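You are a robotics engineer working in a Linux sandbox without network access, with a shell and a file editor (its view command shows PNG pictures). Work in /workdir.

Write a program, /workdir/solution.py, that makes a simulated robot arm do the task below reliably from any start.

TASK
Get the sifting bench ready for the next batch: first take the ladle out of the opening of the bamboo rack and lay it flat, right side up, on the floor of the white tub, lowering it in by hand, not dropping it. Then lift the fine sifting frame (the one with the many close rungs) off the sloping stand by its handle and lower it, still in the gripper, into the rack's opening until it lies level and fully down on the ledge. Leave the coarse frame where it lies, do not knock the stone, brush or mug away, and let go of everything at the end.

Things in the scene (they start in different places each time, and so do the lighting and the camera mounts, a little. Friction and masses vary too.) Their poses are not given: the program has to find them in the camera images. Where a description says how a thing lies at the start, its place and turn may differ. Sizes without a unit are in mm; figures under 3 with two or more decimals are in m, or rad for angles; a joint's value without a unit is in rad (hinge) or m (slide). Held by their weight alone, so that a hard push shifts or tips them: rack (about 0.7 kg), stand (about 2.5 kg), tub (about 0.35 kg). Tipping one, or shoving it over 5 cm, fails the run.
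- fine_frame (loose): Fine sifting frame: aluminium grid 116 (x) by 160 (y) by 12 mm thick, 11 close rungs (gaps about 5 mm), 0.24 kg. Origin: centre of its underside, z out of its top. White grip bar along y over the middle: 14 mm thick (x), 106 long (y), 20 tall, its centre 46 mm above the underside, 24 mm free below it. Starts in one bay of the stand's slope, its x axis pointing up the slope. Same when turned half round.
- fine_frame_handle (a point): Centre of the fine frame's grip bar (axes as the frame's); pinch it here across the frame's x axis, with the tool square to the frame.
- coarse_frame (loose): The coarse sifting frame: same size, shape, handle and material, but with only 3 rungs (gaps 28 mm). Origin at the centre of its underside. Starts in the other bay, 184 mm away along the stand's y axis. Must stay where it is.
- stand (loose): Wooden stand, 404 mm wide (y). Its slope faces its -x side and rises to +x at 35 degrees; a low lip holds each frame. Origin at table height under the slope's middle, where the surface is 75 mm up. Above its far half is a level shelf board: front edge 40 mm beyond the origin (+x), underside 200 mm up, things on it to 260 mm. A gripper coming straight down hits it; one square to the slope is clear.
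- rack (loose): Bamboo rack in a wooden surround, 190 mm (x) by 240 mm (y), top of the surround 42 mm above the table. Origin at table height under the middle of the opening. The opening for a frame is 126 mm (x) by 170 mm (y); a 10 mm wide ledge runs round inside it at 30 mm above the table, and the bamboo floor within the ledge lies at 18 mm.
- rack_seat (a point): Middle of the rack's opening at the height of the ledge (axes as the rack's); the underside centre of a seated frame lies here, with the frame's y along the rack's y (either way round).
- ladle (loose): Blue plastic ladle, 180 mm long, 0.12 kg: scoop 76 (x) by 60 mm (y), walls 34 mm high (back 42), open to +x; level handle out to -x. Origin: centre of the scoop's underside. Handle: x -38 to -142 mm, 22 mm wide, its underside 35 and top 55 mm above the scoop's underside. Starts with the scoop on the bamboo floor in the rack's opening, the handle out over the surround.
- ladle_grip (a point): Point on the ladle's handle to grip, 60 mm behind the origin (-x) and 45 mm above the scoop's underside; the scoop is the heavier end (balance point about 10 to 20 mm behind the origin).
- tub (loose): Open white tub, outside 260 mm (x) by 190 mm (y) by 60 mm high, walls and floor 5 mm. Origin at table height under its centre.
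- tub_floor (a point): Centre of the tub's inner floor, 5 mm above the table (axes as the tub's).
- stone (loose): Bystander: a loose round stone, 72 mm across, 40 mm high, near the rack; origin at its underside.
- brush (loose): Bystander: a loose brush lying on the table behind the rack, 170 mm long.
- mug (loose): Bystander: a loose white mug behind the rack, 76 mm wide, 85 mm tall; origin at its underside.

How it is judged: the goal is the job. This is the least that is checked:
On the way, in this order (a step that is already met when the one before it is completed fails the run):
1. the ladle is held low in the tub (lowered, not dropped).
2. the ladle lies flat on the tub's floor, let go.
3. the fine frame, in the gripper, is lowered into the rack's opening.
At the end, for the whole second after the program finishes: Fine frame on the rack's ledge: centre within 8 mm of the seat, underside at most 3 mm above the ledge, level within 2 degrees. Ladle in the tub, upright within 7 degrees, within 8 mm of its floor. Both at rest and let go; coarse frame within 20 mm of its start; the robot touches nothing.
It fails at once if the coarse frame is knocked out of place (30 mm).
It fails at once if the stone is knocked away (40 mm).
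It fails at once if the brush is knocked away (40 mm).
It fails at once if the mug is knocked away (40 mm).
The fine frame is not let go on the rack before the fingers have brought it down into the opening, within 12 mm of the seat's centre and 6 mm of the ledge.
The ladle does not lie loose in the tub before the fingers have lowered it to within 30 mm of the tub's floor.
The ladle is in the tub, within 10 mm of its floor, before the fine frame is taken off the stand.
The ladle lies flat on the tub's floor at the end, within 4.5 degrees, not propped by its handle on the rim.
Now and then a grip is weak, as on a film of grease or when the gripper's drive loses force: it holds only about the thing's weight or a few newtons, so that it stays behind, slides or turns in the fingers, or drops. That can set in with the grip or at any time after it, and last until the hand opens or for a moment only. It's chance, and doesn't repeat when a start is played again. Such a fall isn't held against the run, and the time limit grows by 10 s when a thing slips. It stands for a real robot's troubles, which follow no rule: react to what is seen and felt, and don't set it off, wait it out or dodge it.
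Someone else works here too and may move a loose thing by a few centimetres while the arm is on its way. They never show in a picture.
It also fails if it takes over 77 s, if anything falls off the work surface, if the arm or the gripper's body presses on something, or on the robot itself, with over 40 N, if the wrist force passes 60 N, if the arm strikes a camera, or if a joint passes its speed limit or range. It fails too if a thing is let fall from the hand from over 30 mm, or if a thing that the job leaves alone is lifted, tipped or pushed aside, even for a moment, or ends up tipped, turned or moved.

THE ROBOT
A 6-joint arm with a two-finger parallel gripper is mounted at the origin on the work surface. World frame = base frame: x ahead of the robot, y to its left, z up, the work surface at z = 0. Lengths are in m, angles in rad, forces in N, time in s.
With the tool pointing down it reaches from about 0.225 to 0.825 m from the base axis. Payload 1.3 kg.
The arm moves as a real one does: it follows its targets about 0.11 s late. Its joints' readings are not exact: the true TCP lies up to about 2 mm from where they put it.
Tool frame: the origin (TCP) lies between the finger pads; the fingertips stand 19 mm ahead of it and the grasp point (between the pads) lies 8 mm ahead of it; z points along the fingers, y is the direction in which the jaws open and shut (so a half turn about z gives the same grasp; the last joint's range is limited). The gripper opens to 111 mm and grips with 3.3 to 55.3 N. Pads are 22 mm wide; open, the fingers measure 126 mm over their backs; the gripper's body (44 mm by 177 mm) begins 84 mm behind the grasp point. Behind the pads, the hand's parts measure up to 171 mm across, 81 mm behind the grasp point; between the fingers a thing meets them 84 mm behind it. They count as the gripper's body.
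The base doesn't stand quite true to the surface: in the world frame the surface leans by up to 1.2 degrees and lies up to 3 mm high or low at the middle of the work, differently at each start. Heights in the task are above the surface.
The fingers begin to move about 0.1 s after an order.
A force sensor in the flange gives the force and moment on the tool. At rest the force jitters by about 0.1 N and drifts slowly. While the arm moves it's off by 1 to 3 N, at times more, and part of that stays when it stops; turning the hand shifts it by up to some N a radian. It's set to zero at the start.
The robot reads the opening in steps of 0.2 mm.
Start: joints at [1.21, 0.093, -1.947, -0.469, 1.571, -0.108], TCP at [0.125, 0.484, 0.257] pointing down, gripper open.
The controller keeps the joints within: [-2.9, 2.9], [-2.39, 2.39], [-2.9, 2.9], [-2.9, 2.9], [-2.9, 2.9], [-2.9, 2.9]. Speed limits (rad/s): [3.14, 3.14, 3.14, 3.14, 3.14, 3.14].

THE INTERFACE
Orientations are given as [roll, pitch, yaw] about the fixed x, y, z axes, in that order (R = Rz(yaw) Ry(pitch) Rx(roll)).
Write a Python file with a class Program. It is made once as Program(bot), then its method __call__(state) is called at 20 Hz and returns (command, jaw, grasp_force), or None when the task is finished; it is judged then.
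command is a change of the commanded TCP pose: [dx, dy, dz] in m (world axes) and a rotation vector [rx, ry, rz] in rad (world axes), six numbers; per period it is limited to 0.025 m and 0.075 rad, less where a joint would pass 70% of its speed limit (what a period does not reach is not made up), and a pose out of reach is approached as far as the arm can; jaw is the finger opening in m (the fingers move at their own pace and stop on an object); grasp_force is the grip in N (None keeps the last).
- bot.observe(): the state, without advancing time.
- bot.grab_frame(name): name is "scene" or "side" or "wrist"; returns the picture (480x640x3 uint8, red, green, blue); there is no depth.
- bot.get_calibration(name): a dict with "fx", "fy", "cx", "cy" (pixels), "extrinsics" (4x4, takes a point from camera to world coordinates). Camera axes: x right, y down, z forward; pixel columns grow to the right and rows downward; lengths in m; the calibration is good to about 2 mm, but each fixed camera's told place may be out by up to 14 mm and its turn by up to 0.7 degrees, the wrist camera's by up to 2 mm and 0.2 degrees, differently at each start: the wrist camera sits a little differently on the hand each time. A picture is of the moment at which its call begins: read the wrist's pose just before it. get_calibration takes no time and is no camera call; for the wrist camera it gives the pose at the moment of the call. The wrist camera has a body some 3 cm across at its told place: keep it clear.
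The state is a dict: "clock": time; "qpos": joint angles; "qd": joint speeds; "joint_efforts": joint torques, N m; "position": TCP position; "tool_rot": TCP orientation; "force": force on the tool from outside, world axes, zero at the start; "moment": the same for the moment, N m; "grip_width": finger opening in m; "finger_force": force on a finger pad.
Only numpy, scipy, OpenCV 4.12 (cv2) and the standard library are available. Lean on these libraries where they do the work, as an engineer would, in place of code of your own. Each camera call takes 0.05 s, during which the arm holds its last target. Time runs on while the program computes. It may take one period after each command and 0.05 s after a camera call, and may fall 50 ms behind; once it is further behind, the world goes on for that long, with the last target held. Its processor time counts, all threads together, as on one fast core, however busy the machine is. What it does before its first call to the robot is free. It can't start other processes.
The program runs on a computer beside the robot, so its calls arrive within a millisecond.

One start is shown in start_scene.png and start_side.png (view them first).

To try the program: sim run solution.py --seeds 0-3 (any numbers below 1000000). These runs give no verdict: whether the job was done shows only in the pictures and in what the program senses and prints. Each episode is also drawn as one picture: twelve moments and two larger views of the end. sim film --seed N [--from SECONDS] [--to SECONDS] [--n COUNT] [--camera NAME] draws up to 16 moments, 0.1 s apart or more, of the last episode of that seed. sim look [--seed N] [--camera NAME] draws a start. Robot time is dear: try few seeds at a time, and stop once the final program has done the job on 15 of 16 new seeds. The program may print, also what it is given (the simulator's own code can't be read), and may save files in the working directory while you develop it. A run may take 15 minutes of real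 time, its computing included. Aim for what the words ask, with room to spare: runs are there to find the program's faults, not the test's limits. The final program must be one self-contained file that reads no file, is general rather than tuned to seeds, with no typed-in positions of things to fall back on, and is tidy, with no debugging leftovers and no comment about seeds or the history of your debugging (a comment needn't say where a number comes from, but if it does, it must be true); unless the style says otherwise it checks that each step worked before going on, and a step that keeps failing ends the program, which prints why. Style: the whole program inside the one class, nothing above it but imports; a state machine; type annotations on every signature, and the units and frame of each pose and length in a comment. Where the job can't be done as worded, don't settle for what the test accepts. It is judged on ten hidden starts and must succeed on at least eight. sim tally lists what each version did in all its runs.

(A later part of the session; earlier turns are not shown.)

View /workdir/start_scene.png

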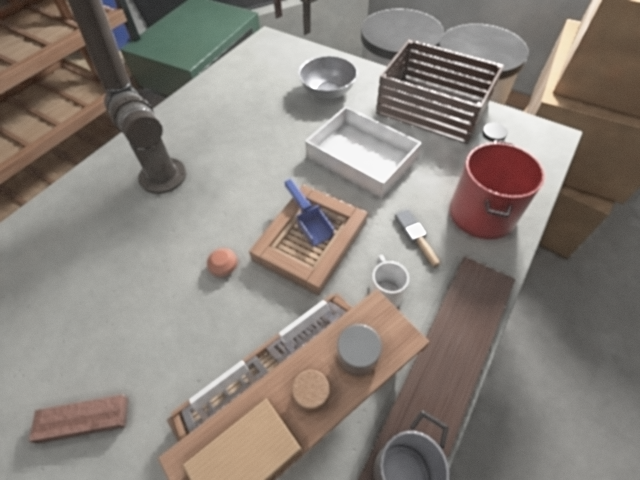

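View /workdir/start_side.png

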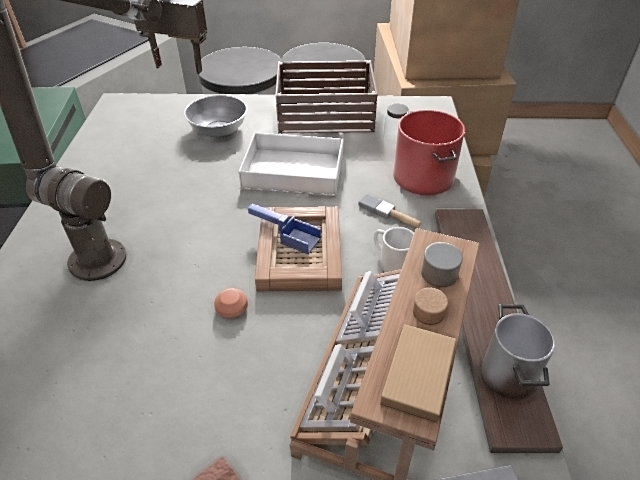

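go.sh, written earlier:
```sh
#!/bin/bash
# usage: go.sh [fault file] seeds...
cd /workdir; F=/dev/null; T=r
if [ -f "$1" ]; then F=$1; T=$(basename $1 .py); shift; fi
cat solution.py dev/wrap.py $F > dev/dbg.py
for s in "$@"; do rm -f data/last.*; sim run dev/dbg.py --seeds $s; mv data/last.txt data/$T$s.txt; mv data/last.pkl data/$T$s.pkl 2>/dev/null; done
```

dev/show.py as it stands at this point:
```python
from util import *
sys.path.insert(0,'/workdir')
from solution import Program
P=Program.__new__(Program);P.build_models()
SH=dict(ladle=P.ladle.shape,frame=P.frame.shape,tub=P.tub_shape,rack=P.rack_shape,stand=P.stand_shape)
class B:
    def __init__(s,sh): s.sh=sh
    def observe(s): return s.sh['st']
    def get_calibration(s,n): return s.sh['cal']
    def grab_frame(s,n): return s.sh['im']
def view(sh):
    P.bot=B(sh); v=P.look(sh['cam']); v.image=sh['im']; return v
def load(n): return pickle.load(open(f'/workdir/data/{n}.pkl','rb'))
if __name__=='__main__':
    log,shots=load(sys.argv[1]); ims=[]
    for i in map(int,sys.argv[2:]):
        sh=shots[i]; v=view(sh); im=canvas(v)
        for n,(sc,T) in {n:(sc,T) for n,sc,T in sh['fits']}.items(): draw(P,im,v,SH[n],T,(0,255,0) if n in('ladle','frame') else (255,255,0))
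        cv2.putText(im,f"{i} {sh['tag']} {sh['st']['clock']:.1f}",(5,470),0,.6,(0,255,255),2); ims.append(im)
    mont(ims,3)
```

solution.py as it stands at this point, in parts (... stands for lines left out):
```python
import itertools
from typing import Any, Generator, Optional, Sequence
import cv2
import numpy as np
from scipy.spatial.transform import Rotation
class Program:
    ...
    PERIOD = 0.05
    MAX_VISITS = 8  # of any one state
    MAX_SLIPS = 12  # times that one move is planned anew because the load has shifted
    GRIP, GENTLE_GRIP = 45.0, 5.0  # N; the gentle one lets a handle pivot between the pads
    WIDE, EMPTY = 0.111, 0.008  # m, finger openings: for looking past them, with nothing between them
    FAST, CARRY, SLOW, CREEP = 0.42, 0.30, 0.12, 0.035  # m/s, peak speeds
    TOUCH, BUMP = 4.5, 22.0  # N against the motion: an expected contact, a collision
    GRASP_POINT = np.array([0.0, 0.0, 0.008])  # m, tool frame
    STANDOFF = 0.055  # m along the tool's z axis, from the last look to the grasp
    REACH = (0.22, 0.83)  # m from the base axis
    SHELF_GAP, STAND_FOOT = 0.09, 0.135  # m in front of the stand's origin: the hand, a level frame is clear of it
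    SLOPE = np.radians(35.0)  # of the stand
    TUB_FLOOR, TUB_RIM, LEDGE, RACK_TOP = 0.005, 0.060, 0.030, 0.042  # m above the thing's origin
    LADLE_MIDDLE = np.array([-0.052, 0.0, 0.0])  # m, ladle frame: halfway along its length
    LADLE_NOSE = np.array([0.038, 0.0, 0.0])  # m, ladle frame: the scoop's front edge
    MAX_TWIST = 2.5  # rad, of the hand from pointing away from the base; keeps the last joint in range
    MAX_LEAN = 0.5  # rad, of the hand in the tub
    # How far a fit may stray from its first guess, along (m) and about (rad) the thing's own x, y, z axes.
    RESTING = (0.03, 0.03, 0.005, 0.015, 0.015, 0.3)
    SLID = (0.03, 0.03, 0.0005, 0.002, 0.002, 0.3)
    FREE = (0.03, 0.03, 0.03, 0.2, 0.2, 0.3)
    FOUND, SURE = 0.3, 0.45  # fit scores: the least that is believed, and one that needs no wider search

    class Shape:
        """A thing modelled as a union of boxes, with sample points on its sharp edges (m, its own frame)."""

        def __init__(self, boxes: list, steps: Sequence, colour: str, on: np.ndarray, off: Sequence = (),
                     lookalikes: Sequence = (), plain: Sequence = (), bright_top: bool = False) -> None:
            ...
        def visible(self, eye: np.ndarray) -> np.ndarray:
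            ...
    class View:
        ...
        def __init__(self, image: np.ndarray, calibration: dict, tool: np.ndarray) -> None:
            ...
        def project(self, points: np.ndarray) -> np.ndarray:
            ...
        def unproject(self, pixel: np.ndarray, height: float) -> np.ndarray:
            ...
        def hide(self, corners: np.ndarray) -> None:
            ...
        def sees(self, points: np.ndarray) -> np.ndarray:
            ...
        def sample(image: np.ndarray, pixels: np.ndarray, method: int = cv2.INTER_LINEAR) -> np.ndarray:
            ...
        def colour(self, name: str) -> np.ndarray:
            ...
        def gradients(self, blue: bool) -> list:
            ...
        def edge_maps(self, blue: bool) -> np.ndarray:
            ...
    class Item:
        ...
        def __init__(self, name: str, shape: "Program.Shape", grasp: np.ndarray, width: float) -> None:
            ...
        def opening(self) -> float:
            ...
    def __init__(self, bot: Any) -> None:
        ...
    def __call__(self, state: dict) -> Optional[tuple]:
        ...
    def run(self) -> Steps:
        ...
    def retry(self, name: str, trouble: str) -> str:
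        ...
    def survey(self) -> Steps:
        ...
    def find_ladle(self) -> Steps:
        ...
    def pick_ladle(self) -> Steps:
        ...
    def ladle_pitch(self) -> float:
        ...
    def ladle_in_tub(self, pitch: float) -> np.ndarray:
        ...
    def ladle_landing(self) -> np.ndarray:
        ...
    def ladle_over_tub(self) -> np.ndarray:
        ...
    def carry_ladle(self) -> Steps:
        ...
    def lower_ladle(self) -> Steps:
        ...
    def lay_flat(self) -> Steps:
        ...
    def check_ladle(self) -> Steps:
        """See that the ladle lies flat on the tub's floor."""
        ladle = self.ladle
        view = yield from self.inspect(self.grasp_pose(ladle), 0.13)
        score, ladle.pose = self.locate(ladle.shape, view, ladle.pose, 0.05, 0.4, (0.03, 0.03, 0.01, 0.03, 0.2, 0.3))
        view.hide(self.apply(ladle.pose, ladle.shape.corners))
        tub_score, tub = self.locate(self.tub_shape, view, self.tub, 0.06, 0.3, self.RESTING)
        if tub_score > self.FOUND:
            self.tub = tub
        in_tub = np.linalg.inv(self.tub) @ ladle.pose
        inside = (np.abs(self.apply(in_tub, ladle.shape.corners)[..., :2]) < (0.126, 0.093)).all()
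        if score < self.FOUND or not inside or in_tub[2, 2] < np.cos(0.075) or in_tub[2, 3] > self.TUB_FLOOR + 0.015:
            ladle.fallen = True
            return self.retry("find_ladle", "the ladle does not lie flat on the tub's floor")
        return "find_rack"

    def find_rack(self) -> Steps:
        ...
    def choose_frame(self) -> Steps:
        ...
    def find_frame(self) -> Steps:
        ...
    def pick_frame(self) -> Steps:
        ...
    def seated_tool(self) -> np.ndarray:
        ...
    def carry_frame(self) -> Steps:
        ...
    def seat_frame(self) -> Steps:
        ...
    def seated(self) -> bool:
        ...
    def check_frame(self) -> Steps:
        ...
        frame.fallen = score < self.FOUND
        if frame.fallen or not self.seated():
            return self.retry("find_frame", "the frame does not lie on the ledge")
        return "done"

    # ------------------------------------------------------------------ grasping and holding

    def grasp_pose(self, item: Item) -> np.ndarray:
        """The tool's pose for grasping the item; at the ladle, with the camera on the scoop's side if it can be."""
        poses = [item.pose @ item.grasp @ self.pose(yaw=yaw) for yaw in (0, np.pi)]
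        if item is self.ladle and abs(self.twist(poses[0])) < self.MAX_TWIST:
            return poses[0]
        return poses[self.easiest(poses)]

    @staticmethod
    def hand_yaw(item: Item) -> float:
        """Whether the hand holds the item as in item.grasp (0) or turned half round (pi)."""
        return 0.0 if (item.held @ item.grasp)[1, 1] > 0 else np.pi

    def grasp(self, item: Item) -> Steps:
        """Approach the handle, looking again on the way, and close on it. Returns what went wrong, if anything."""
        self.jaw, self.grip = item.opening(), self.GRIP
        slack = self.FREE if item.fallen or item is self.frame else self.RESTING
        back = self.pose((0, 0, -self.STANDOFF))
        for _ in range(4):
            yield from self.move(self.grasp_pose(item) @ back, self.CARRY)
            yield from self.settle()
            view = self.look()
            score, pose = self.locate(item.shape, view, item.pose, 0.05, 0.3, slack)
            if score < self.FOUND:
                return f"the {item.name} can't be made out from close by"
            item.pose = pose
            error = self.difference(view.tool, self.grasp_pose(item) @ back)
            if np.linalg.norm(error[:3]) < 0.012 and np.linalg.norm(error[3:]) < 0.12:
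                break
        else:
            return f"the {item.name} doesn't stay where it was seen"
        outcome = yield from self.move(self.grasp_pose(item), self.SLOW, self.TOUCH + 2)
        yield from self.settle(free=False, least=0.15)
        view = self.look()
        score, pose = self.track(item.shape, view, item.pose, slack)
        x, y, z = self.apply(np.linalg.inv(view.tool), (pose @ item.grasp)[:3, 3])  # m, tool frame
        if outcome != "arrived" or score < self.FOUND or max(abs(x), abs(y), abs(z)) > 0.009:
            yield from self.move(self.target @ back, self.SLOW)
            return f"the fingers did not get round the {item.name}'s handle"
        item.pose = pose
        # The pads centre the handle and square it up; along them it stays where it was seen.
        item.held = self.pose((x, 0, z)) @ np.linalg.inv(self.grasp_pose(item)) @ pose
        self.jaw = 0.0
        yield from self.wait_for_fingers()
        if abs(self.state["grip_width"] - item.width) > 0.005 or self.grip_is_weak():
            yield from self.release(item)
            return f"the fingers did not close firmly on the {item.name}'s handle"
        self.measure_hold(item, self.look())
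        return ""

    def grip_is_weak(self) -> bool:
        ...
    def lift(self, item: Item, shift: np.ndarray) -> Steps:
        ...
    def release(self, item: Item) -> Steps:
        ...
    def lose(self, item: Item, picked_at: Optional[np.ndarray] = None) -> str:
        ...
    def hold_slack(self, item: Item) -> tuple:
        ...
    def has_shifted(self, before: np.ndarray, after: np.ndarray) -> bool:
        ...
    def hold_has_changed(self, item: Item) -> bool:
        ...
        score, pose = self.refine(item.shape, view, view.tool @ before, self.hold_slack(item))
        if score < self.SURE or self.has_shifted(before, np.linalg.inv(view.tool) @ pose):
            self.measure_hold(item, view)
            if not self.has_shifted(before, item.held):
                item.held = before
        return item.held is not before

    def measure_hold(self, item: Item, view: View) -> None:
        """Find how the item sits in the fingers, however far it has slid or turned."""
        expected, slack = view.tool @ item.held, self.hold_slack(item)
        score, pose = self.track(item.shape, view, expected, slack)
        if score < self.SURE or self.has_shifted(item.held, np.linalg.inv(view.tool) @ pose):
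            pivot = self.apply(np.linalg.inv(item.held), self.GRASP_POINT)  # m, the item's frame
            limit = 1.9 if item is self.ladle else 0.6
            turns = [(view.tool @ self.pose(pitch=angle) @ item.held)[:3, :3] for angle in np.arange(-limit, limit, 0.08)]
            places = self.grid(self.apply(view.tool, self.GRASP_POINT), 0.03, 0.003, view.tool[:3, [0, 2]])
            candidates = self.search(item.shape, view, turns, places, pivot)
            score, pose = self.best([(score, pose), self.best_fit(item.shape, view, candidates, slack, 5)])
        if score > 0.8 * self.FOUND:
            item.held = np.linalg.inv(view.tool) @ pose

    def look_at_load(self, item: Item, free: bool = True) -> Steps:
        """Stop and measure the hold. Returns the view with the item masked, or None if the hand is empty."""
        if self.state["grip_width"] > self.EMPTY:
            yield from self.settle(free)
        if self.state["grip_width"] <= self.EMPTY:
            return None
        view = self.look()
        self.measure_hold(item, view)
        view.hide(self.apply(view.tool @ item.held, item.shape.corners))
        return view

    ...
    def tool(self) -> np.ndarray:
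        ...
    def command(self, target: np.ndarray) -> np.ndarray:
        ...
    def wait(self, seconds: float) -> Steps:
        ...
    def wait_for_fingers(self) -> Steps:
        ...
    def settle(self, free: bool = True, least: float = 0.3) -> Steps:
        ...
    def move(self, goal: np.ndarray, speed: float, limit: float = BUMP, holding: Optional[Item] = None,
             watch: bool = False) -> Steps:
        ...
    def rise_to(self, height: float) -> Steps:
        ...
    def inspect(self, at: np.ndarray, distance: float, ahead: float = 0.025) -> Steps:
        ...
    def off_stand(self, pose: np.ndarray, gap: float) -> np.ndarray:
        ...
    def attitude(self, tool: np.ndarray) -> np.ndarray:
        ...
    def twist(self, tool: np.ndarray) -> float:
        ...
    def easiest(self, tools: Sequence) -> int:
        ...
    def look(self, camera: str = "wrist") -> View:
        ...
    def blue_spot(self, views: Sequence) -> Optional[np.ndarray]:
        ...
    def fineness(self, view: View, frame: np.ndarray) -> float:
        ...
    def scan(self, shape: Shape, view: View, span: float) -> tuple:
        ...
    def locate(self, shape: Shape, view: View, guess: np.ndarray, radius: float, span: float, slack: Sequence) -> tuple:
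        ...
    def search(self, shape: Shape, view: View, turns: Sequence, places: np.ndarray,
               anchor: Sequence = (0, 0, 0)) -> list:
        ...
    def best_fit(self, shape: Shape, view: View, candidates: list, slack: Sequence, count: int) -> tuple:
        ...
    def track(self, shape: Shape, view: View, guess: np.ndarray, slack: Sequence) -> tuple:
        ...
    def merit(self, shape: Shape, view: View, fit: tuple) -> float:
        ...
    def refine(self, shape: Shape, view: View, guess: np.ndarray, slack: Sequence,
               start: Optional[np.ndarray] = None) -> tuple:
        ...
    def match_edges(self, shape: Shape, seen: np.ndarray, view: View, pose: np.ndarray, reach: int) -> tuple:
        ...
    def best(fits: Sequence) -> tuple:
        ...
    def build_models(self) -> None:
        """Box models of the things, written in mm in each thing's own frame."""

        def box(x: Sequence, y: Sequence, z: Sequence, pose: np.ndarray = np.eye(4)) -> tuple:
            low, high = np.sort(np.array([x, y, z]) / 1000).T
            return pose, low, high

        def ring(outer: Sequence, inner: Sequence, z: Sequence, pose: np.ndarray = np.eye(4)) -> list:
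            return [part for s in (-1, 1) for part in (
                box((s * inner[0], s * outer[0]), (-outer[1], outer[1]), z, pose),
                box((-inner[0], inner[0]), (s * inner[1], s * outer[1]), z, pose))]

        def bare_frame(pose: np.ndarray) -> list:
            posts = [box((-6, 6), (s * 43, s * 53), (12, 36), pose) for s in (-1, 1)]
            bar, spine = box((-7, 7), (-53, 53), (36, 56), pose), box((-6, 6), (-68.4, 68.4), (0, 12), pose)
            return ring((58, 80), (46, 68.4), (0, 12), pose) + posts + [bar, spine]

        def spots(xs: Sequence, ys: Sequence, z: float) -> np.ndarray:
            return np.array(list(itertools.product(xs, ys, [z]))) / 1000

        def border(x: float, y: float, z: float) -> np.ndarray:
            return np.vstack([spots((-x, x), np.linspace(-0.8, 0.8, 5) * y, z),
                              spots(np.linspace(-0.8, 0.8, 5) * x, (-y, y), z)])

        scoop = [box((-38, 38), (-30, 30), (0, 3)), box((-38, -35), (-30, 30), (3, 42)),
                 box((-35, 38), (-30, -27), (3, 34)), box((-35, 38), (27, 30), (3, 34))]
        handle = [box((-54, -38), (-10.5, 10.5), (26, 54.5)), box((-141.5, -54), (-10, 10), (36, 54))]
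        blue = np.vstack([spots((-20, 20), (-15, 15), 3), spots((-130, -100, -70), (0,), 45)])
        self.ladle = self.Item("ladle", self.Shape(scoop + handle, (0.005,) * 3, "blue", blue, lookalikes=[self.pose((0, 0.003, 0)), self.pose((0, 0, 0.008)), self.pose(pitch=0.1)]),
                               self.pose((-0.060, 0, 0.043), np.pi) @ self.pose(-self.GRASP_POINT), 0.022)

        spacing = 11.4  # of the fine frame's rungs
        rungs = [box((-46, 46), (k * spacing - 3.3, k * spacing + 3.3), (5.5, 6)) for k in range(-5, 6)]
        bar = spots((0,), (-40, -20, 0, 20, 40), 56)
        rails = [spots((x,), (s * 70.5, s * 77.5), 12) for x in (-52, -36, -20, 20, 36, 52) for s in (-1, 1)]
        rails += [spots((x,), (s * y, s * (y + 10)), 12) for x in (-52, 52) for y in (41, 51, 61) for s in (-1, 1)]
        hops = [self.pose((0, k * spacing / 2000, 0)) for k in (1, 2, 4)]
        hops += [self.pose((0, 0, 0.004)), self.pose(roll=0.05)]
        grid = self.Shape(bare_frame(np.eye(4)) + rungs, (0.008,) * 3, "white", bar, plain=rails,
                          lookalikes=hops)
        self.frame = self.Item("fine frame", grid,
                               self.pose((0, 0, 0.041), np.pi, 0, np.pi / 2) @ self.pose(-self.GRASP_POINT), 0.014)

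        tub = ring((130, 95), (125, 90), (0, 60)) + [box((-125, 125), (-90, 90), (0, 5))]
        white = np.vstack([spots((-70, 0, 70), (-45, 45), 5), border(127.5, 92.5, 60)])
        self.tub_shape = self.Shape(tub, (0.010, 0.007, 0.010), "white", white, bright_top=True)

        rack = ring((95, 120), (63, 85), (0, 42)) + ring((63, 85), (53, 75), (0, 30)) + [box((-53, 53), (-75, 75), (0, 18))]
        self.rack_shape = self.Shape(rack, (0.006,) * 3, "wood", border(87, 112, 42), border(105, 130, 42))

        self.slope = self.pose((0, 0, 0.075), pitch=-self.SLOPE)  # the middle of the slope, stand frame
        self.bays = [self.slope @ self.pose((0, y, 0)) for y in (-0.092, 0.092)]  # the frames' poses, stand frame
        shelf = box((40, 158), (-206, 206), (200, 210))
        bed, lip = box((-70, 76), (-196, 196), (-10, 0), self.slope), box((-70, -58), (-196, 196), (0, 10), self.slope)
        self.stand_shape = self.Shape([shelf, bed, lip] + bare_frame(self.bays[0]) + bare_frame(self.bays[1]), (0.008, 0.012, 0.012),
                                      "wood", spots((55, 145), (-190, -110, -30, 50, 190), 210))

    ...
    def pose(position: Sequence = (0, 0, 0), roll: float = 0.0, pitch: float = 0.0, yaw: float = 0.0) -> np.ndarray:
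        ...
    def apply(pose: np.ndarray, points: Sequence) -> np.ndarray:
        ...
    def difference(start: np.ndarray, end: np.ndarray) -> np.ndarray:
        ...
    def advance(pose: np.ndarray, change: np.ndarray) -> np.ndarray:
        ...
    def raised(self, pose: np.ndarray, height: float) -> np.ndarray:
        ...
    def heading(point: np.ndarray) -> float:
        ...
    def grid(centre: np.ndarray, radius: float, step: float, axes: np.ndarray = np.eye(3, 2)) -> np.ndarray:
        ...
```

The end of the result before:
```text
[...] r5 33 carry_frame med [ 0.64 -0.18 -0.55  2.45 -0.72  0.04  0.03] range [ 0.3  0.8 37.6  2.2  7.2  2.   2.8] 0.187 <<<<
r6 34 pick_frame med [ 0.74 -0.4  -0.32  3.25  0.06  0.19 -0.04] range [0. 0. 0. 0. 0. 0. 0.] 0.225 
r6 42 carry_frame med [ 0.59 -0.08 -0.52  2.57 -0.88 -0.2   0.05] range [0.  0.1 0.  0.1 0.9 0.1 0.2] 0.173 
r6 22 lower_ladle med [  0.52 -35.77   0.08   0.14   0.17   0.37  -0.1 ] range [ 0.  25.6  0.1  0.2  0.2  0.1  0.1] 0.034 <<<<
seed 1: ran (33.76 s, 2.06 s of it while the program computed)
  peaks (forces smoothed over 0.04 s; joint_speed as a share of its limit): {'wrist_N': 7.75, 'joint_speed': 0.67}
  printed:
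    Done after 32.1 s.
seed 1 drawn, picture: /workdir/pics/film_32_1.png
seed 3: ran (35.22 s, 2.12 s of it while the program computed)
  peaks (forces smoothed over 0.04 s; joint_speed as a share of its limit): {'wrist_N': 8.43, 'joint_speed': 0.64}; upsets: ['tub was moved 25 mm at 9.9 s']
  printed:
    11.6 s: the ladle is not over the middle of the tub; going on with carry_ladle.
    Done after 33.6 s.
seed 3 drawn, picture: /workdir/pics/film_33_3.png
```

```bash
cd /workdir; python3 - <<'E'
s=open('solution.py').read()
def rep(a,b,n=1):
    global s
    assert s.count(a)>=1,a
    s=s.replace(a,b)
def between(a,b,new):
    global s
    i=s.index(a); j=s.index(b,i); s=s[:i]+new+s[j:]
between("    def measure_hold(","    def look_at_load(",'''    def measure_hold(self, item: Item, view: View) -> None:
        """Find how the item sits in the fingers, however far it has slid or turned."""
        expected, slack = view.tool @ item.held, self.hold_slack(item)
        fits = [self.track(item.shape, view, expected, slack)]
        if fits[0][0] < self.CERTAIN or self.has_shifted(item.held, np.linalg.inv(view.tool) @ fits[0][1]):
            pivot = self.apply(np.linalg.inv(item.held), self.GRASP_POINT)  # m, the item's frame
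            limit = 1.9 if item is self.ladle else 0.6
            turns = [(view.tool @ self.pose(pitch=angle) @ item.held)[:3, :3] for angle in np.arange(-limit, limit, 0.06)]
            places = self.grid(self.apply(view.tool, self.GRASP_POINT), 0.04, 0.003, view.tool[:3, [0, 2]])
            fits.append(self.best_fit(item.shape, view, self.search(item.shape, view, turns, places, pivot), slack, 6))
        score, pose = fits[int(np.argmax([self.merit(item.shape, view, fit) for fit in fits]))]
        if score > 0.8 * self.FOUND:
            item.held = np.linalg.inv(view.tool) @ pose

''')
rep("FOUND, SURE = 0.3, 0.45  # fit scores: the least that is believed, and one that needs no wider search","FOUND, SURE, CERTAIN = 0.3, 0.45, 0.55  # fit scores: enough close by, after a wide search, to search no further")
open('solution.py','w').write(s)
E
dev/go.sh dev/fa.py 7 8 9 | grep -v '^1 run'
```

```text
seed 7: stopped at 60.58 s: the program stopped with an error, or used up its computing time (60.58 s, 4.33 s of it while the program computed)
  peaks (forces smoothed over 0.04 s; joint_speed as a share of its limit): {'wrist_N': 22.56, 'joint_speed': 0.69}
  printed:
    Traceback (most recent call last):
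      File "/workdir/dev/dbg.py", line 1093, in __call__
        s.sv=1; pickle.dump((s.log,s.shots),open('data/last.pkl','wb'))
                ~~~~~~~~~~~^^^^^^^^^^^^^^^^^^^^^^^^^^^^^^^^^^^^^^^^^^^^
    OSError: [Errno 27] File too large
    10.7 s: the ladle has slipped out of the fingers; going on with find_ladle.
    36.9 s: the fine frame has slipped out of the fingers; going on with find_frame.
    44.3 s: the fine frame did not come away firmly held and was put back; going on with find_frame.
    48.2 s: the fingers did not get round the fine frame's handle; going on with find_frame.
    Done after 60.5 s.
seed 7 drawn, picture: /workdir/pics/film_34_7.png
seed 8: stopped at 50.25 s: the program stopped with an error, or used up its computing time (50.25 s, 3.35 s of it while the program computed)
  peaks (forces smoothed over 0.04 s; joint_speed as a share of its limit): {'wrist_N': 9.05, 'joint_speed': 0.67}; upsets: ['tub was moved 16 mm at 10.8 s']
  printed:
    Traceback (most recent call last):
      File "/workdir/dev/dbg.py", line 1093, in __call__
        s.sv=1; pickle.dump((s.log,s.shots),open('data/last.pkl','wb'))
                ~~~~~~~~~~~^^^^^^^^^^^^^^^^^^^^^^^^^^^^^^^^^^^^^^^^^^^^
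    OSError: [Errno 27] File too large
    11.8 s: the ladle has slipped out of the fingers; going on with find_ladle.
    20.8 s: the ladle is not over the middle of the tub; going on with carry_ladle.
    36.6 s: the fine frame has slipped out of the fingers; going on with find_frame.
    Done after 50.2 s.
seed 8 drawn, picture: /workdir/pics/film_35_8.png
seed 9: stopped at 61.39 s: the program stopped with an error, or used up its computing time (61.39 s, 3.89 s of it while the program computed)
  peaks (forces smoothed over 0.04 s; joint_speed as a share of its limit): {'wrist_N': 10.59, 'joint_speed': 0.63}; upsets: ['tub was moved 22 mm at 10.5 s']
  printed:
    Traceback (most recent call last):
      File "/workdir/dev/dbg.py", line 1093, in __call__
        s.sv=1; pickle.dump((s.log,s.shots),open('data/last.pkl','wb'))
                ~~~~~~~~~~~^^^^^^^^^^^^^^^^^^^^^^^^^^^^^^^^^^^^^^^^^^^^
    OSError: [Errno 27] File too large
    11.0 s: the ladle has slipped out of the fingers; going on with find_ladle.
    19.2 s: the ladle is not over the middle of the tub; going on with carry_ladle.
    25.2 s: the ladle does not lie flat on the tub's floor; going on with find_ladle.
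    46.9 s: the fine frame has slipped out of the fingers; going on with find_frame.
    Done after 61.3 s.
seed 9 drawn, picture: /workdir/pics/film_36_9.png
```

```bash
cd /workdir; rm -f data/fa*.pkl; python3 - <<'E'
s=open('dev/wrap.py').read()
s=s.replace("s.sv=1; pickle.dump((s.log,s.shots),open('data/last.pkl','wb'))","s.sv=1; pickle.dump((s.log,[dict(x,im=cv2.imencode('.jpg',x['im'],[1,98,cv2.IMWRITE_JPEG_SAMPLING_FACTOR,cv2.IMWRITE_JPEG_SAMPLING_FACTOR_444])[1]) for x in s.shots]),open('data/last.pkl','wb'))")
open('dev/wrap.py','w').write(s)
s=open('dev/show.py').read()
s=s.replace("def load(n): return pickle.load(open(f'/workdir/data/{n}.pkl','rb'))","""def load(n):
    l,sh=pickle.load(open(f'/workdir/data/{n}.pkl','rb'))
    for x in sh:
        if x['im'].ndim<3: x['im']=cv2.imdecode(x['im'],1)
    return l,sh""")
open('dev/show.py','w').write(s)
E
awk '$1>35 && $1<53' data/fa7.txt | cut -c1-175; echo; awk '$1>10 && $1<28' data/fa9.txt | grep -v 'ref ladle'| cut -c1-175; sim film --seed 7 --from 36 --to 52 --n 16 --camera side
```

```text
35.23   #60 ref frame 0.68 [ 511.  -180.8  144.4] [  1.1 -36.2 -22.9] in tool [-0.   0.2 50.2] [178.4  -0.4  89.8]
35.33   move arrived goal [ 478.3 -169.4  188.4] [143.5  -2.2  68.6] at [ 479.9 -170.4  188.2] F [-1.3  0.  -1.2] w 13.7 ff 44.8 q [-0.49  0.41 -2.46 -1.93  1.67 -1.64]
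35.33 == carry_frame
36.18   move arrived goal [ 429.8 -149.3  187.9] [180.    0.   67.9] at [ 428.4 -151.1  184.4] F [ 0.1 -1.1 -1.9] w 13.7 ff 44.8 q [-0.46  0.1  -2.22 -0.77  1.58 -1.64]
36.93   move lost goal [440.   86.4 165.2] [179.2  -2.7  83.6] at [438.5 -34.  180.7] F [0.6 0.6 0.1] w 6.1 ff 0.0 q [-0.21  0.07 -2.26 -0.78  1.6  -1.53]
36.93 !! the fine frame has slipped out of the fingers
36.93 == find_frame
37.73   move arrived goal [433.6 -57.2 304. ] [-180.     0.    75.5] at [434.1 -53.1 297.5] F [0.6 0.4 0.5] w 105.0 ff 0.0 q [-0.24 -0.11 -2.02 -0.35  1.57 -1.57]
38.03   #61 fit frame 0.57 [ 478.9 -141.    18. ] [ 1.4 14.2 -2.6]
38.03   fineness 0.85
38.03 == pick_frame
40.13   move arrived goal [ 504.2 -144.7  118.8] [-165.8   -1.4   87.1] at [ 501.4 -144.6  123.6] F [-7.8  2.7  2.7] w 30.1 ff 0.0 q [-0.36  0.41 -1.89 -0.49  1.51 -1.87]
40.43   #62 loc frame 0.63 [ 483.6 -140.5   15.4] [ 0.2 14.1 -2.3]
41.58   move arrived goal [ 495.6 -141.2   63. ] [-165.9   -0.2   87.7] at [ 501.2 -146.3   67.9] F [-2.8  1.4  6. ] w 29.9 ff 3.5 q [-0.36  0.51 -1.96 -0.68  1.5  -1.87]
41.73   #63 trk frame 0.31 [ 491.6 -139.3   18.4] [ 1.2  7.  -0.7]
42.29   #64 trk frame 0.38 [ 486.2 -138.8   10.9] [-9.3 12.9 -2.2] in tool [ 6.4  0.7 55.6] [171.    0.8  90. ]
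42.29   #64 fit frame 0.43 [ 486.  -139.     5.4] [-5.1 10.5 -2.4] in tool [ 6.3  1.8 60.9] [175.2   3.2  90.2]
42.75   #65 ref frame 0.42 [ 485.7 -138.6    3.3] [-3.7  9.3 -3. ] in tool [ 6.5  2.6 62.4] [177.    4.5  90.8]
42.75   #65 trk frame 0.44 [ 485.7 -139.     1. ] [-3.8  8.1 -3.2] in tool [ 6.2  3.2 64.7] [177.    5.7  91. ]
42.75   #65 fit frame 0.43 [ 486.8 -125.8    3.4] [ 5.1  7.4 -2.8] in tool [19.4  3.2 62. ] [-174.2    6.4   90.6]
42.75   move slipped goal [ 499.9 -141.4   80.4] [-165.9   -0.2   87.7] at [ 497.8 -145.    64.6] F [ 1.2 -0.8  2.5] w 15.2 ff 11.5 q [-0.35  0.51 -1.97 -0.68  1.49 -1.88]
43.32   move arrived goal [ 495.6 -141.2   63. ] [-165.9   -0.2   87.7] at [ 496.6 -141.9   63.3] F [-1.3 -0.1  1. ] w 15.4 ff 11.5 q [-0.35  0.51 -1.97 -0.67  1.5  -1.87]
44.27   move arrived goal [ 506.5 -141.8  106.6] [-165.9   -0.2   87.7] at [ 505.4 -141.3   98.2] F [ 0.3 -0.2 -0.7] w 30.1 ff 0.0 q [-0.35  0.46 -1.91 -0.56  1.51 -1.87]
44.27 !! the fine frame did not come away firmly held and was put back
44.27 == find_frame
44.92   move arrived goal [ 476.9 -153.2  195.1] [-173.    -1.2   89.1] at [ 484.5 -152.6  193.4] F [-1.2  0.5 -0.3] w 108.1 ff 0.0 q [-0.4   0.23 -1.94 -0.49  1.54 -1.95]
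45.22   #66 loc frame 0.61 [ 494.6 -137.3   -0.9] [ 0.1 -0.2 -2.3]
45.22   fineness 0.89
45.22 == pick_frame
46.15   move arrived goal [ 494.3 -137.4  103.1] [179.8  -0.1  87.7] at [ 491.1 -141.8  112.7] F [-0.1  0.6 -0.9] w 46.3 ff 0.0 q [-0.39  0.37 -2.13 -0.92  1.57 -1.91]
46.45   #67 loc frame 0.70 [ 495.1 -137.6   -0.2] [ 0.3 -0.9 -2.2]
47.29   move contact goal [ 494.3 -137.9   48.8] [179.1  -0.3  87.8] at [ 495.8 -137.3   63.7] F [-14.8   5.8  25.8] w 45.9 ff 14.7 q [-0.38  0.5  -2.17 -1.12  1.58 -1.91]
47.44   #68 trk frame 0.72 [ 494.9 -137.6    0.4] [ 0.2 -0.9 -2.2]
48.24   move arrived goal [ 493.3 -138.6  119.2] [179.2  -0.3  87.8] at [ 491.9 -135.2  110.7] F [-0.7  0.5 -0.5] w 46.1 ff 0.0 q [-0.38  0.37 -2.14 -0.94  1.58 -1.91]
48.24 !! the fingers did not get round the fine frame's handle
48.24 == find_frame
48.79   move arrived goal [ 475.5 -156.9  178.5] [179.1  -0.3  87.8] at [ 477.4 -153.   170.9] F [-0.8 -0.2 -0. ] w 108.1 ff 0.0 q [-0.42  0.23 -2.1  -0.77  1.58 -1.96]
49.09   #69 loc frame 0.66 [ 494.8 -137.3   -0.7] [ 0.5 -0.4 -2.3]
49.09   fineness 0.89
49.09 == pick_frame
49.88   move arrived goal [ 494.  -138.2  103.3] [179.6  -0.5  87.7] at [ 495.6 -144.1  115.9] F [-0.2 -0.1 -1.2] w 47.1 ff 0.0 q [-0.39  0.37 -2.13 -0.95  1.58 -1.92]
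50.18   #70 loc frame 0.70 [ 495.  -137.5   -0. ] [ 0.5 -0.9 -2.2]
51.32   move arrived goal [ 494.3 -137.9   49. ] [179.1  -0.5  87.8] at [ 493.  -136.6   46.8] F [-2.1  1.   1.1] w 46.1 ff 0.8 q [-0.38  0.54 -2.18 -1.16  1.58 -1.91]
51.47   #71 trk frame 0.73 [ 494.9 -137.6    0.5] [ 0.1 -0.4 -2.3]
52.02   #72 trk frame 0.74 [ 494.4 -137.5    0.7] [ 0.1 -0.5 -2.2] in tool [-1.4  0.4 46.3] [179.6  -0.2  89.9]
52.22   #73 ref frame 0.74 [ 494.4 -137.5    0.7] [ 0.2 -0.4 -2.2] in tool [-1.4  0.4 46.4] [179.7  -0.3  89.9]
52.47   #74 ref frame 0.74 [ 490.5 -135.6    4.5] [ 0.7  0.2 -2. ] in tool [-1.4  0.5 46.2] [179.8  -0.1  89.9]
52.67   move arrived goal [ 494. -138.   67.] [179.1  -0.5  87.8] at [ 490.3 -135.4   60. ] F [ 0.7 -0.2 -4.4] w 13.7 ff 45.0 q [-0.38  0.5  -2.18 -1.1   1.58 -1.91]
52.82   #75 ref frame 0.74 [ 488.8 -135.    14.7] [ 0.8  0.6 -2. ] in tool [-1.2  0.2 46.3] [179.9  -0.4  89.9]

10.83   #21 trk ladle 0.04 [469.3 375.7 122.7] [-0.3 -3.4 -7.7] in tool [57.4  0.5 63.4] [-179.8    2.9   -1.5]
10.83   #21 fit ladle 0.07 [439.  381.3 157.2] [ -2.6 -56.2  -6.3] in tool [26.9  0.  28.6] [178.2  55.6  -2.2]
11.03   move lost goal [410.5 434.3 185.6] [179.8  -0.6  -3.6] at [406.6 407.9 185.1] F [-4.  -2.2 -0.6] w 6.9 ff 0.0 q [ 0.7   0.36 -1.85 -0.64  1.56  0.81]
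11.03 !! the ladle has slipped out of the fingers
11.03 == find_ladle
12.08   move arrived goal [448.7 384.2 230. ] [180.    0.   40.6] at [442.6 388.8 221.3] F [-1.4 -1.4 -0.3] w 110.9 ff 0.0 q [ 0.63  0.34 -1.74 -0.5   1.57 -0.08]
12.38   #22 fit ladle 0.44 [459.  375.   -6.3] [ -7.4  -1.1 -13.5]
12.38 == pick_ladle
14.05   move arrived goal [401.9 402.8  97.6] [172.6  -1.1 -13.5] at [408.5 402.7 111.4] F [-4.  -1.2  0.2] w 38.0 ff 0.0 q [ 0.72  0.49 -1.87 -0.72  1.48  0.96]
14.35   #23 loc ladle 0.53 [457.7 378.2   0.1] [ -2.9   0.  -13.8]
15.36   move arrived goal [400.1 395.   51.1] [177.1   0.  -13.8] at [396.9 396.   48. ] F [-3.4 -1.9 -0. ] w 38.0 ff 0.0 q [ 0.7   0.6  -1.98 -0.96  1.54  0.93]
15.51   #24 trk ladle 0.53 [458.4 379.9   2.1] [ -0.9   0.3 -14.3]
15.96   #25 trk ladle 0.58 [458.5 378.    1.8] [ -2.7  -0.  -11.9] in tool [62.8  0.6 46.2] [-179.6    0.3   -1. ]
16.91   move arrived goal [400.1 395.   78. ] [177.1   0.  -13.8] at [397.4 394.3  72.8] F [-3.8 -2.3 -1.2] w 21.8 ff 44.0 q [ 0.7   0.54 -1.97 -0.9   1.54  0.93]
18.31   move arrived goal [400.1 395.  185.8] [177.1   0.  -13.8] at [397.8 394.5 179.9] F [-3.9 -1.6 -0.8] w 21.8 ff 44.0 q [ 0.7   0.34 -1.86 -0.59  1.54  0.93]
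18.31 == carry_ladle
18.86   move arrived goal [409.6 434.5 185.8] [179.6   0.3  -3.2] at [408.9 427.3 185.9] F [-3.3 -1.1 -0.5] w 21.8 ff 44.0 q [ 0.72  0.39 -1.79 -0.59  1.56  0.79]
19.16   #36 trk ladle 0.58 [469.8 430.  136.9] [-0.1  0.2 -1.7] in tool [62.8  0.4 45.8] [-179.4    0.3   -1.1]
19.16   #36 loc tub 0.61 [411.  408.   -2.1] [-0.2  0.8 -2.6]
19.16 !! the ladle is not over the middle of the tub
19.16 == carry_ladle
19.66   move arrived goal [401.2 410.8 183.6] [179.2   1.   -3.6] at [402.4 417.7 181.4] F [-3.1 -2.8 -0.6] w 21.8 ff 44.0 q [ 0.71  0.38 -1.82 -0.6   1.57  0.77]
19.96   #38 trk ladle 0.60 [466.  403.3 135.9] [-0.   0.5 -2.9] in tool [62.9  0.4 46. ] [-179.2    0.5   -1.1]
19.96   #38 loc tub 0.59 [410.9 408.   -2.4] [-0.3  0.8 -2.6]
19.96 == lower_ladle
21.16   move arrived goal [401.3 410.9 124.2] [178.9   1.3  -3.7] at [397.3 414.5 124.6] F [-3.3 -2.3 -1.1] w 21.8 ff 44.0 q [ 0.71  0.46 -1.9  -0.76  1.57  0.77]
22.41   move arrived goal [401.3 410.9  61.2] [178.9   1.3  -3.7] at [398.6 413.3  61.5] F [-3.2 -1.9 -0.9] w 21.8 ff 44.0 q [ 0.71  0.59 -1.95 -0.93  1.57  0.77]
23.21   move contact goal [401.3 410.9  41.2] [178.9   1.3  -3.7] at [401.  414.1  48.2] F [-6.3 -2.7  8.7] w 21.8 ff 43.8 q [ 0.71  0.62 -1.95 -0.98  1.57  0.78]
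23.21   #48 trk ladle 0.58 [463.4 408.4   2.1] [-0.2 -0.1 -3.1] in tool [63.1  0.4 45.3] [-179.1    0.8   -1. ]
24.21   move arrived goal [402.3 411.7  93.4] [178.9   1.3  -3.7] at [398.5 412.7  86.6] F [-3.  -2.4 -0.2] w 38.0 ff 0.0 q [ 0.71  0.53 -1.93 -0.86  1.57  0.77]
24.21 == check_ladle
24.86   move arrived goal [380.7 410.3 184. ] [179.7   0.8  -2.6] at [380.5 411.7 178.8] F [-2.7 -2.3  0.2] w 109.9 ff 0.0 q [ 0.73  0.34 -1.9  -0.65  1.57  0.77]
25.16   #49 loc ladle 0.52 [462.8 407.4  -0.9] [-1.2 -4.6 -2.8]
25.16   #49 loc tub 0.70 [411.4 407.7  -2.3] [-0.5  0.8 -2.5]
25.16 !! the ladle does not lie flat on the tub's floor
25.16 == find_ladle
26.29   move arrived goal [444.1 390.8 230. ] [180.    0.   41.4] at [440.8 393.5 231.7] F [-0.7 -1.4  0.1] w 111.1 ff 0.0 q [ 0.64  0.33 -1.73 -0.49  1.57 -0.06]
26.69   #50 fit ladle 0.52 [464.  405.5  -4.1] [-4.9 -0.2 -2.4]
26.69 == pick_ladle
picture: /workdir/pics/part_0_7.png
```

View /workdir/pics/part_0_7.png

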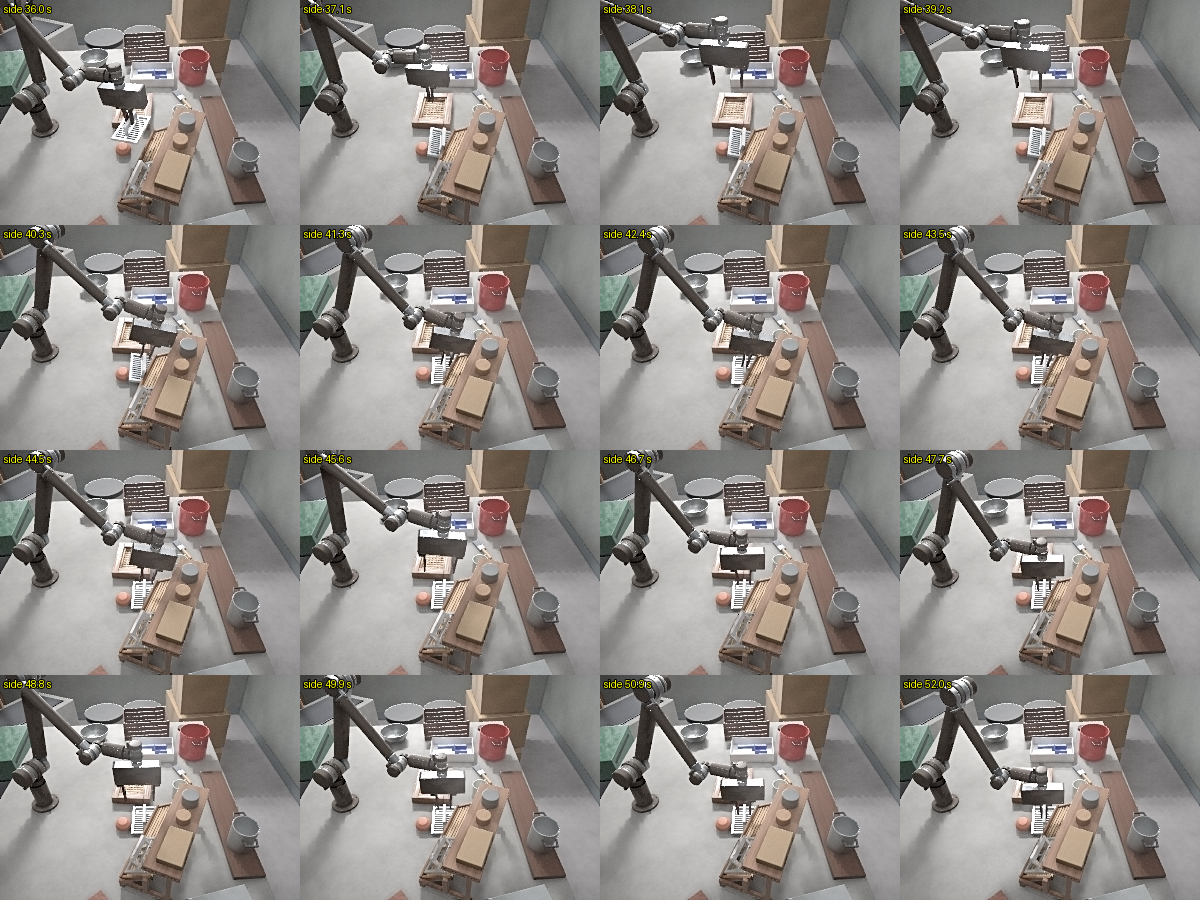

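```bash
cd /workdir; python3 - <<'E'
s=open('solution.py').read()
def rep(a,b,n=1):
    global s
    assert s.count(a)>=1,a
    s=s.replace(a,b)
def between(a,b,new):
    global s
    i=s.index(a); j=s.index(b,i); s=s[:i]+new+s[j:]
between("    def grasp_pose(","    def grasp(",'''    def grasp_pose(self, item: Item) -> np.ndarray:
        """The tool's pose for grasping the item: square to it, unless the hand must lean away from the shelf."""
        poses = [item.pose @ item.grasp @ self.pose(yaw=yaw) for yaw in (0, np.pi)]
        sees_scoop = item is self.ladle and abs(self.twist(poses[0])) < self.MAX_TWIST
        pose = poses[0 if sees_scoop else self.easiest(poses)]
        for _ in range(10):
            x, y, z = self.apply(np.linalg.inv(self.stand) @ pose, self.hand_outline).T  # m, stand frame
            if not ((x > 0.02) & (np.abs(y) < 0.22) & (z > 0.185) & (z < 0.275)).any():
                break
            pose = self.advance(pose, np.append(np.zeros(3), -0.05 * self.stand[:3, 1]))
        return pose

    @staticmethod
    def hand_yaw(item: Item) -> float:
        """Whether the hand holds the item as in item.grasp (0) or turned half round (pi)."""
        return 0.0 if (item.held @ item.grasp)[1, 1] > 0 else np.pi

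''')
rep('''        item.held = self.pose((x, 0, z)) @ np.linalg.inv(self.grasp_pose(item)) @ pose
''','''        item.held = np.linalg.inv(view.tool) @ pose
        item.held = self.pose((x, 0, z), yaw=self.hand_yaw(item)) @ np.linalg.inv(item.grasp)
''')
rep("self.move(self.grasp_pose(item), self.SLOW, self.TOUCH + 2)","self.move(self.grasp_pose(item), self.SLOW * (0.5 if item.fallen else 0.8), self.TOUCH + 2)")
rep("        self.slope = self.pose(",'''        # Points (m, tool frame) on the gripper's body and the camera, as they sweep in from the standoff.
        self.hand_outline = np.vstack([np.vstack([spots((-22, 22), (-89, 89), z), spots((88,), (-35, 0), z - 50)])
                                       for z in range(-76, -201, -20)])

        self.slope = self.pose(''')
between("        score, ladle.pose = self.locate(ladle.shape, view, ladle.pose, 0.05, 0.4,","        return \"find_rack\"",'''        score, ladle.pose = self.locate(ladle.shape, view, ladle.pose, 0.05, 0.4, self.RESTING)
        tilted_score, _ = self.track(ladle.shape, view, ladle.pose, self.FREE)
        view.hide(self.apply(ladle.pose, ladle.shape.corners))
        tub_score, tub = self.locate(self.tub_shape, view, self.tub, 0.06, 0.3, self.RESTING)
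        if tub_score > self.FOUND:
            self.tub = tub
        in_tub = np.linalg.inv(self.tub) @ ladle.pose
        inside = (np.abs(self.apply(in_tub, ladle.shape.corners)[..., :2]) < (0.125, 0.092)).all()
        flat = score > max(self.FOUND, tilted_score - 0.1) and in_tub[2, 2] > np.cos(0.07)
        if not (inside and flat):
            ladle.fallen = True
            return self.retry("find_ladle", "the ladle does not lie flat on the tub's floor")
''')
open('solution.py','w').write(s)
E
cat > dev/fb.py <<'E'

# dev only: slacken the grip on the ladle during the carry so that it pivots; stop after the ladle
Dbg=Program
class Program(Dbg):
    def fault(s,r):
        t=s.state['clock']-s.t0
        if s.cur=='find_rack': return None
        if not hasattr(s,'tt'):
            if s.cur=='find_ladle':
                rng=np.random.default_rng(int(s.tub[0,3]*1e6)); s.tt=rng.uniform(.1,1.5); s.dur=DUR; s.say(f'{s.tt} {s.dur}'); s.on=None
            return r
        if s.cur=='carry_ladle' and s.on is None and t>s.tt: s.on=s.state['clock']
        if s.on and s.state['clock']<s.on+s.dur and r[1]==0 and s.vis['pick_ladle']==1: return r[0],JAW,3.3
        return r
DUR=100;JAW=0.
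E
dev/go.sh dev/fb.py 10 | grep -v '^1 run'; awk '$1>8' data/fb10.txt | cut -c1-175
```

```text
seed 10: ran (20.8 s, 1.75 s of it while the program computed)
  peaks (forces smoothed over 0.04 s; joint_speed as a share of its limit): {'wrist_N': 3.81, 'joint_speed': 0.69}
  printed:
    12.3 s: the ladle is not over the middle of the tub; going on with carry_ladle.
seed 10 drawn, picture: /workdir/pics/film_37_10.png
8.10   #12 ref ladle 0.61 [494.1 126.4 103.2] [-0.6  2.7 35.3] in tool [61.9 -0.3 51.6] [-179.7   -2.3   -0.1]
8.35   #13 ref ladle 0.60 [494.3 126.5 124.4] [-0.5  2.5 35.3] in tool [62.  -0.3 51.7] [-179.7   -2.2   -0.1]
8.50   move arrived goal [445.8  93.5 186.7] [179.1   0.1  35.4] at [444.2  91.4 183.5] F [ 0.7  0.8 -1.7] w 21.8 ff 45.0 q [ 0.09  0.1  -2.21 -0.74  1.55 -0.52]
8.50 == carry_ladle
8.65   #14 ref ladle 0.59 [495.2 126.4 132.9] [-0.6  2.5 35.1] in tool [62.  -0.3 51.7] [-179.7   -2.2   -0.1]
8.90   #15 ref ladle 0.61 [497.3 132.7 135.4] [-1.2  2.4 33. ] in tool [62.  -0.3 51.8] [-179.7   -2.1   -0.1]
9.15   #16 ref ladle 0.32 [490.  161.7 132.2] [-0.7  8.4 30.2] in tool [53.8  0.1 57.3] [-179.6   -8.6   -0.1]
9.15   #16 trk ladle 0.56 [487.5 160.4 125.1] [-0.9 14.  30.2] in tool [51.  -0.2 64.3] [-179.8  -14.2   -0.2]
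9.15   #16 fit ladle 0.56 [487.4 160.5 125.1] [-0.7 14.  30.2] in tool [51.  -0.3 64.4] [-179.7  -14.2   -0.2]
9.15   move slipped goal [424.7 443.2 186.7] [179.8  -0.2   3.2] at [442.8 135.4 189.3] F [ 1.2  1.9 -0.7] w 22.0 ff 3.3 q [ 0.19  0.11 -2.18 -0.73  1.55 -0.34]
9.47   #17 ref ladle 0.38 [483.3 176.5 115.1] [-0.7 17.3 28.1] in tool [46.7  0.  71.9] [-179.7  -17.3    0.4]
9.47   #17 trk ladle 0.38 [483.3 176.5 115.1] [-0.7 17.3 28.1] in tool [46.7  0.  71.9] [-179.7  -17.3    0.4]
9.47   #17 fit ladle 0.48 [474.9 172.1 112.3] [-1.  27.8 28.3] in tool [37.2 -0.1 74.7] [-179.9  -27.8   -0.1]
9.47   move slipped goal [422.2 443.2 189.6] [179.9 -14.2   3.5] at [441.8 155.2 187. ] F [ 1.4  0.1 -1.7] w 22.0 ff 3.3 q [ 0.23  0.13 -2.16 -0.72  1.55 -0.27]
9.77   #18 ref ladle 0.48 [472.5 182.4 110.6] [-1.6 27.1 27.9] in tool [36.5 -0.1 75.1] [-179.9  -27.2   -0.2]
10.02   #19 ref ladle 0.48 [480.2 197.9 115.9] [-2.1 25.2 25. ] in tool [36.6 -0.1 75.1] [-179.9  -27.6   -0.2]
10.27   #20 ref ladle 0.50 [481.2 239.4 119.9] [-2.5 21.2 22.3] in tool [36.4 -0.2 74.6] [-179.8  -27.4   -0.2]
10.52   #21 ref ladle 0.50 [480.8 288.1 121.4] [-3.3 16.4 16.9] in tool [36.2 -0.3 75. ] [-179.8  -27.4   -0. ]
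10.77   #22 ref ladle 0.55 [480.3 340.1 122.2] [-2.7 13.9 11.9] in tool [32.7 -0.1 77.5] [-179.8  -30.3   -0.1]
11.02   #23 ref ladle 0.57 [473.5 390.  120.3] [-1.7 16.5  8. ] in tool [22.8 -0.  81.5] [-179.8  -38.1   -0.3]
11.02   #23 trk ladle 0.57 [473.5 390.  120.3] [-1.7 16.5  8. ] in tool [22.8 -0.  81.5] [-179.8  -38.1   -0.3]
11.02   #23 fit ladle 0.57 [473.5 390.  120.3] [-1.7 16.5  8. ] in tool [22.8 -0.1 81.5] [-179.7  -38.1   -0.3]
11.02   move slipped goal [419.7 442.9 191.4] [180.  -27.8   3.6] at [422.5 384.6 187.7] F [ 2.7  1.9 -2.8] w 22.0 ff 3.3 q [ 0.73  0.36 -2.09 -1.18  1.34  0.54]
11.30   #24 ref ladle 0.60 [470.  408.9 117.9] [-1.1 20.9  5.3] in tool [13.2  0.1 83.9] [-179.9  -45.2   -0.3]
11.55   #25 ref ladle 0.59 [469.6 434.3 119.6] [-0.4 21.6  4.1] in tool [ 8.9 -0.1 83.7] [179.9 -48.6  -0.2]
11.55   #25 trk ladle 0.59 [469.6 434.3 119.6] [-0.4 21.6  4.1] in tool [ 8.9 -0.1 83.7] [179.9 -48.6  -0.2]
11.55   #25 fit ladle 0.59 [469.6 434.2 119.6] [-0.5 21.7  4.1] in tool [ 8.9 -0.1 83.8] [179.8 -48.6  -0.1]
11.55   move slipped goal [426.9 443.7 192.5] [179.9 -28.6   3.4] at [423.8 431.1 190.2] F [ 2.3  2.6 -1.1] w 22.0 ff 3.3 q [ 0.81  0.44 -2.02 -1.24  1.26  0.68]
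11.84   #26 ref ladle 0.58 [472.1 444.7 120.6] [-0.3 21.5  3.5] in tool [ 7.3 -0.  83.8] [179.6 -49.8  -0.1]
11.99   move arrived goal [437.6 443.8 192.3] [-179.7  -28.6    3.3] at [430.9 443.6 191. ] F [ 2.6  1.3 -1.2] w 22.0 ff 3.3 q [ 0.82  0.47 -1.98 -1.26  1.24  0.7 ]
12.29   #27 trk ladle 0.57 [482.  445.6 120.6] [ 0.1 21.4  3.5] in tool [ 7.4 -0.  83.9] [179.6 -49.8  -0.1]
12.29   #27 loc tub 0.65 [439.4 416.1   2.5] [0.4 0.8 3.7]
12.29 !! the ladle is not over the middle of the tub
12.29 == carry_ladle
12.49   #28 ref ladle 0.57 [483.8 444.5 120.8] [ 0.2 21.3  3.7] in tool [ 7.4 -0.  84. ] [179.6 -49.7  -0. ]
12.74   move arrived goal [444.1 415.4 194.9] [-179.1  -27.9    3.1] at [444.1 421.2 192.3] F [ 2.3  1.8 -0.6] w 22.0 ff 3.3 q [ 0.77  0.45 -2.01 -1.28  1.27  0.65]
13.09   #29 trk ladle 0.60 [489.2 420.3 123.2] [ 0.6 22.   4.2] in tool [ 7.2  0.1 84.5] [179.8 -49.8  -0.2]
13.09   #29 loc tub 0.62 [439.3 416.3   2.6] [0.6 0.9 3.7]
13.09 == lower_ladle
13.29   #30 ref ladle 0.58 [490.8 418.3 123.8] [ 0.7 22.   4. ] in tool [ 6.7  0.1 84.7] [179.8 -50.1  -0.3]
13.54   #31 ref ladle 0.59 [490.3 418.5 107.1] [ 0.6 22.1  3.9] in tool [ 6.6  0.2 84.7] [179.8 -50.2  -0.2]
13.79   move arrived goal [444.1 415.6 166.9] [-179.   -27.7    2.9] at [444.3 415.2 167.9] F [ 2.2  1.5 -1.1] w 22.0 ff 3.3 q [ 0.76  0.5  -2.04 -1.36  1.27  0.65]
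13.94   #32 ref ladle 0.58 [490.1 419.   95.6] [ 0.6 22.2  3.9] in tool [ 6.7  0.1 84.6] [179.8 -50.2  -0.3]
14.19   #33 ref ladle 0.58 [490.4 418.3  82.5] [ 0.6 22.2  3.9] in tool [ 6.6  0.1 84.8] [179.9 -50.1  -0.3]
14.44   #34 ref ladle 0.58 [490.7 417.6  60.3] [ 0.5 22.3  3.7] in tool [ 6.6  0.2 84.8] [179.8 -50.1  -0.2]
14.69   #35 ref ladle 0.58 [490.7 417.3  40.2] [ 0.4 22.2  3.6] in tool [ 6.6  0.2 84.9] [179.7 -50.1  -0.2]
14.94   #36 ref ladle 0.58 [490.6 417.3  32.2] [ 0.4 22.2  3.6] in tool [ 6.6  0.2 84.9] [179.7 -50.1  -0.2]
15.04   move arrived goal [444.1 415.6 103.9] [-179.   -27.7    2.9] at [445.4 414.1 104.5] F [ 2.4  1.5 -1. ] w 22.0 ff 3.3 q [ 0.76  0.65 -2.07 -1.54  1.27  0.65]
16.14   move arrived goal [444.1 415.6  83.9] [-179.   -27.7    2.9] at [445.5 414.   84.5] F [2.  1.4 0.4] w 22.0 ff 3.3 q [ 0.76  0.7  -2.07 -1.59  1.27  0.65]
16.14   #37 trk ladle 0.57 [497.7 417.6  17.3] [ 0.4 16.   3.5] in tool [14.7  0.2 83.9] [179.7 -43.9  -0.1]
18.04   move arrived goal [407.5 413.   98.5] [-179.   -27.7    2.9] at [410.7 412.3  90.1] F [2.5 1.6 0.7] w 53.9 ff 0.0 q [ 0.8   0.66 -2.14 -1.61  1.26  0.69]
18.04 == check_ladle
18.69   move arrived goal [406.2 412.3 189.1] [-179.4    0.9    3.7] at [404.4 410.6 176. ] F [2.3 2.1 0.2] w 110.9 ff 0.0 q [ 0.71  0.37 -1.88 -0.7   1.55  0.64]
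19.24   #38 loc ladle 0.54 [494.6 416.7   6.3] [0.7 0.9 3.2]
19.24   #38 trk ladle 0.56 [495.6 414.9   1.3] [-2.2 -0.9  3.3]
19.24   #38 loc tub 0.63 [437.7 415.9   3.4] [0.5 0.9 3.7]
19.24 == find_rack
```

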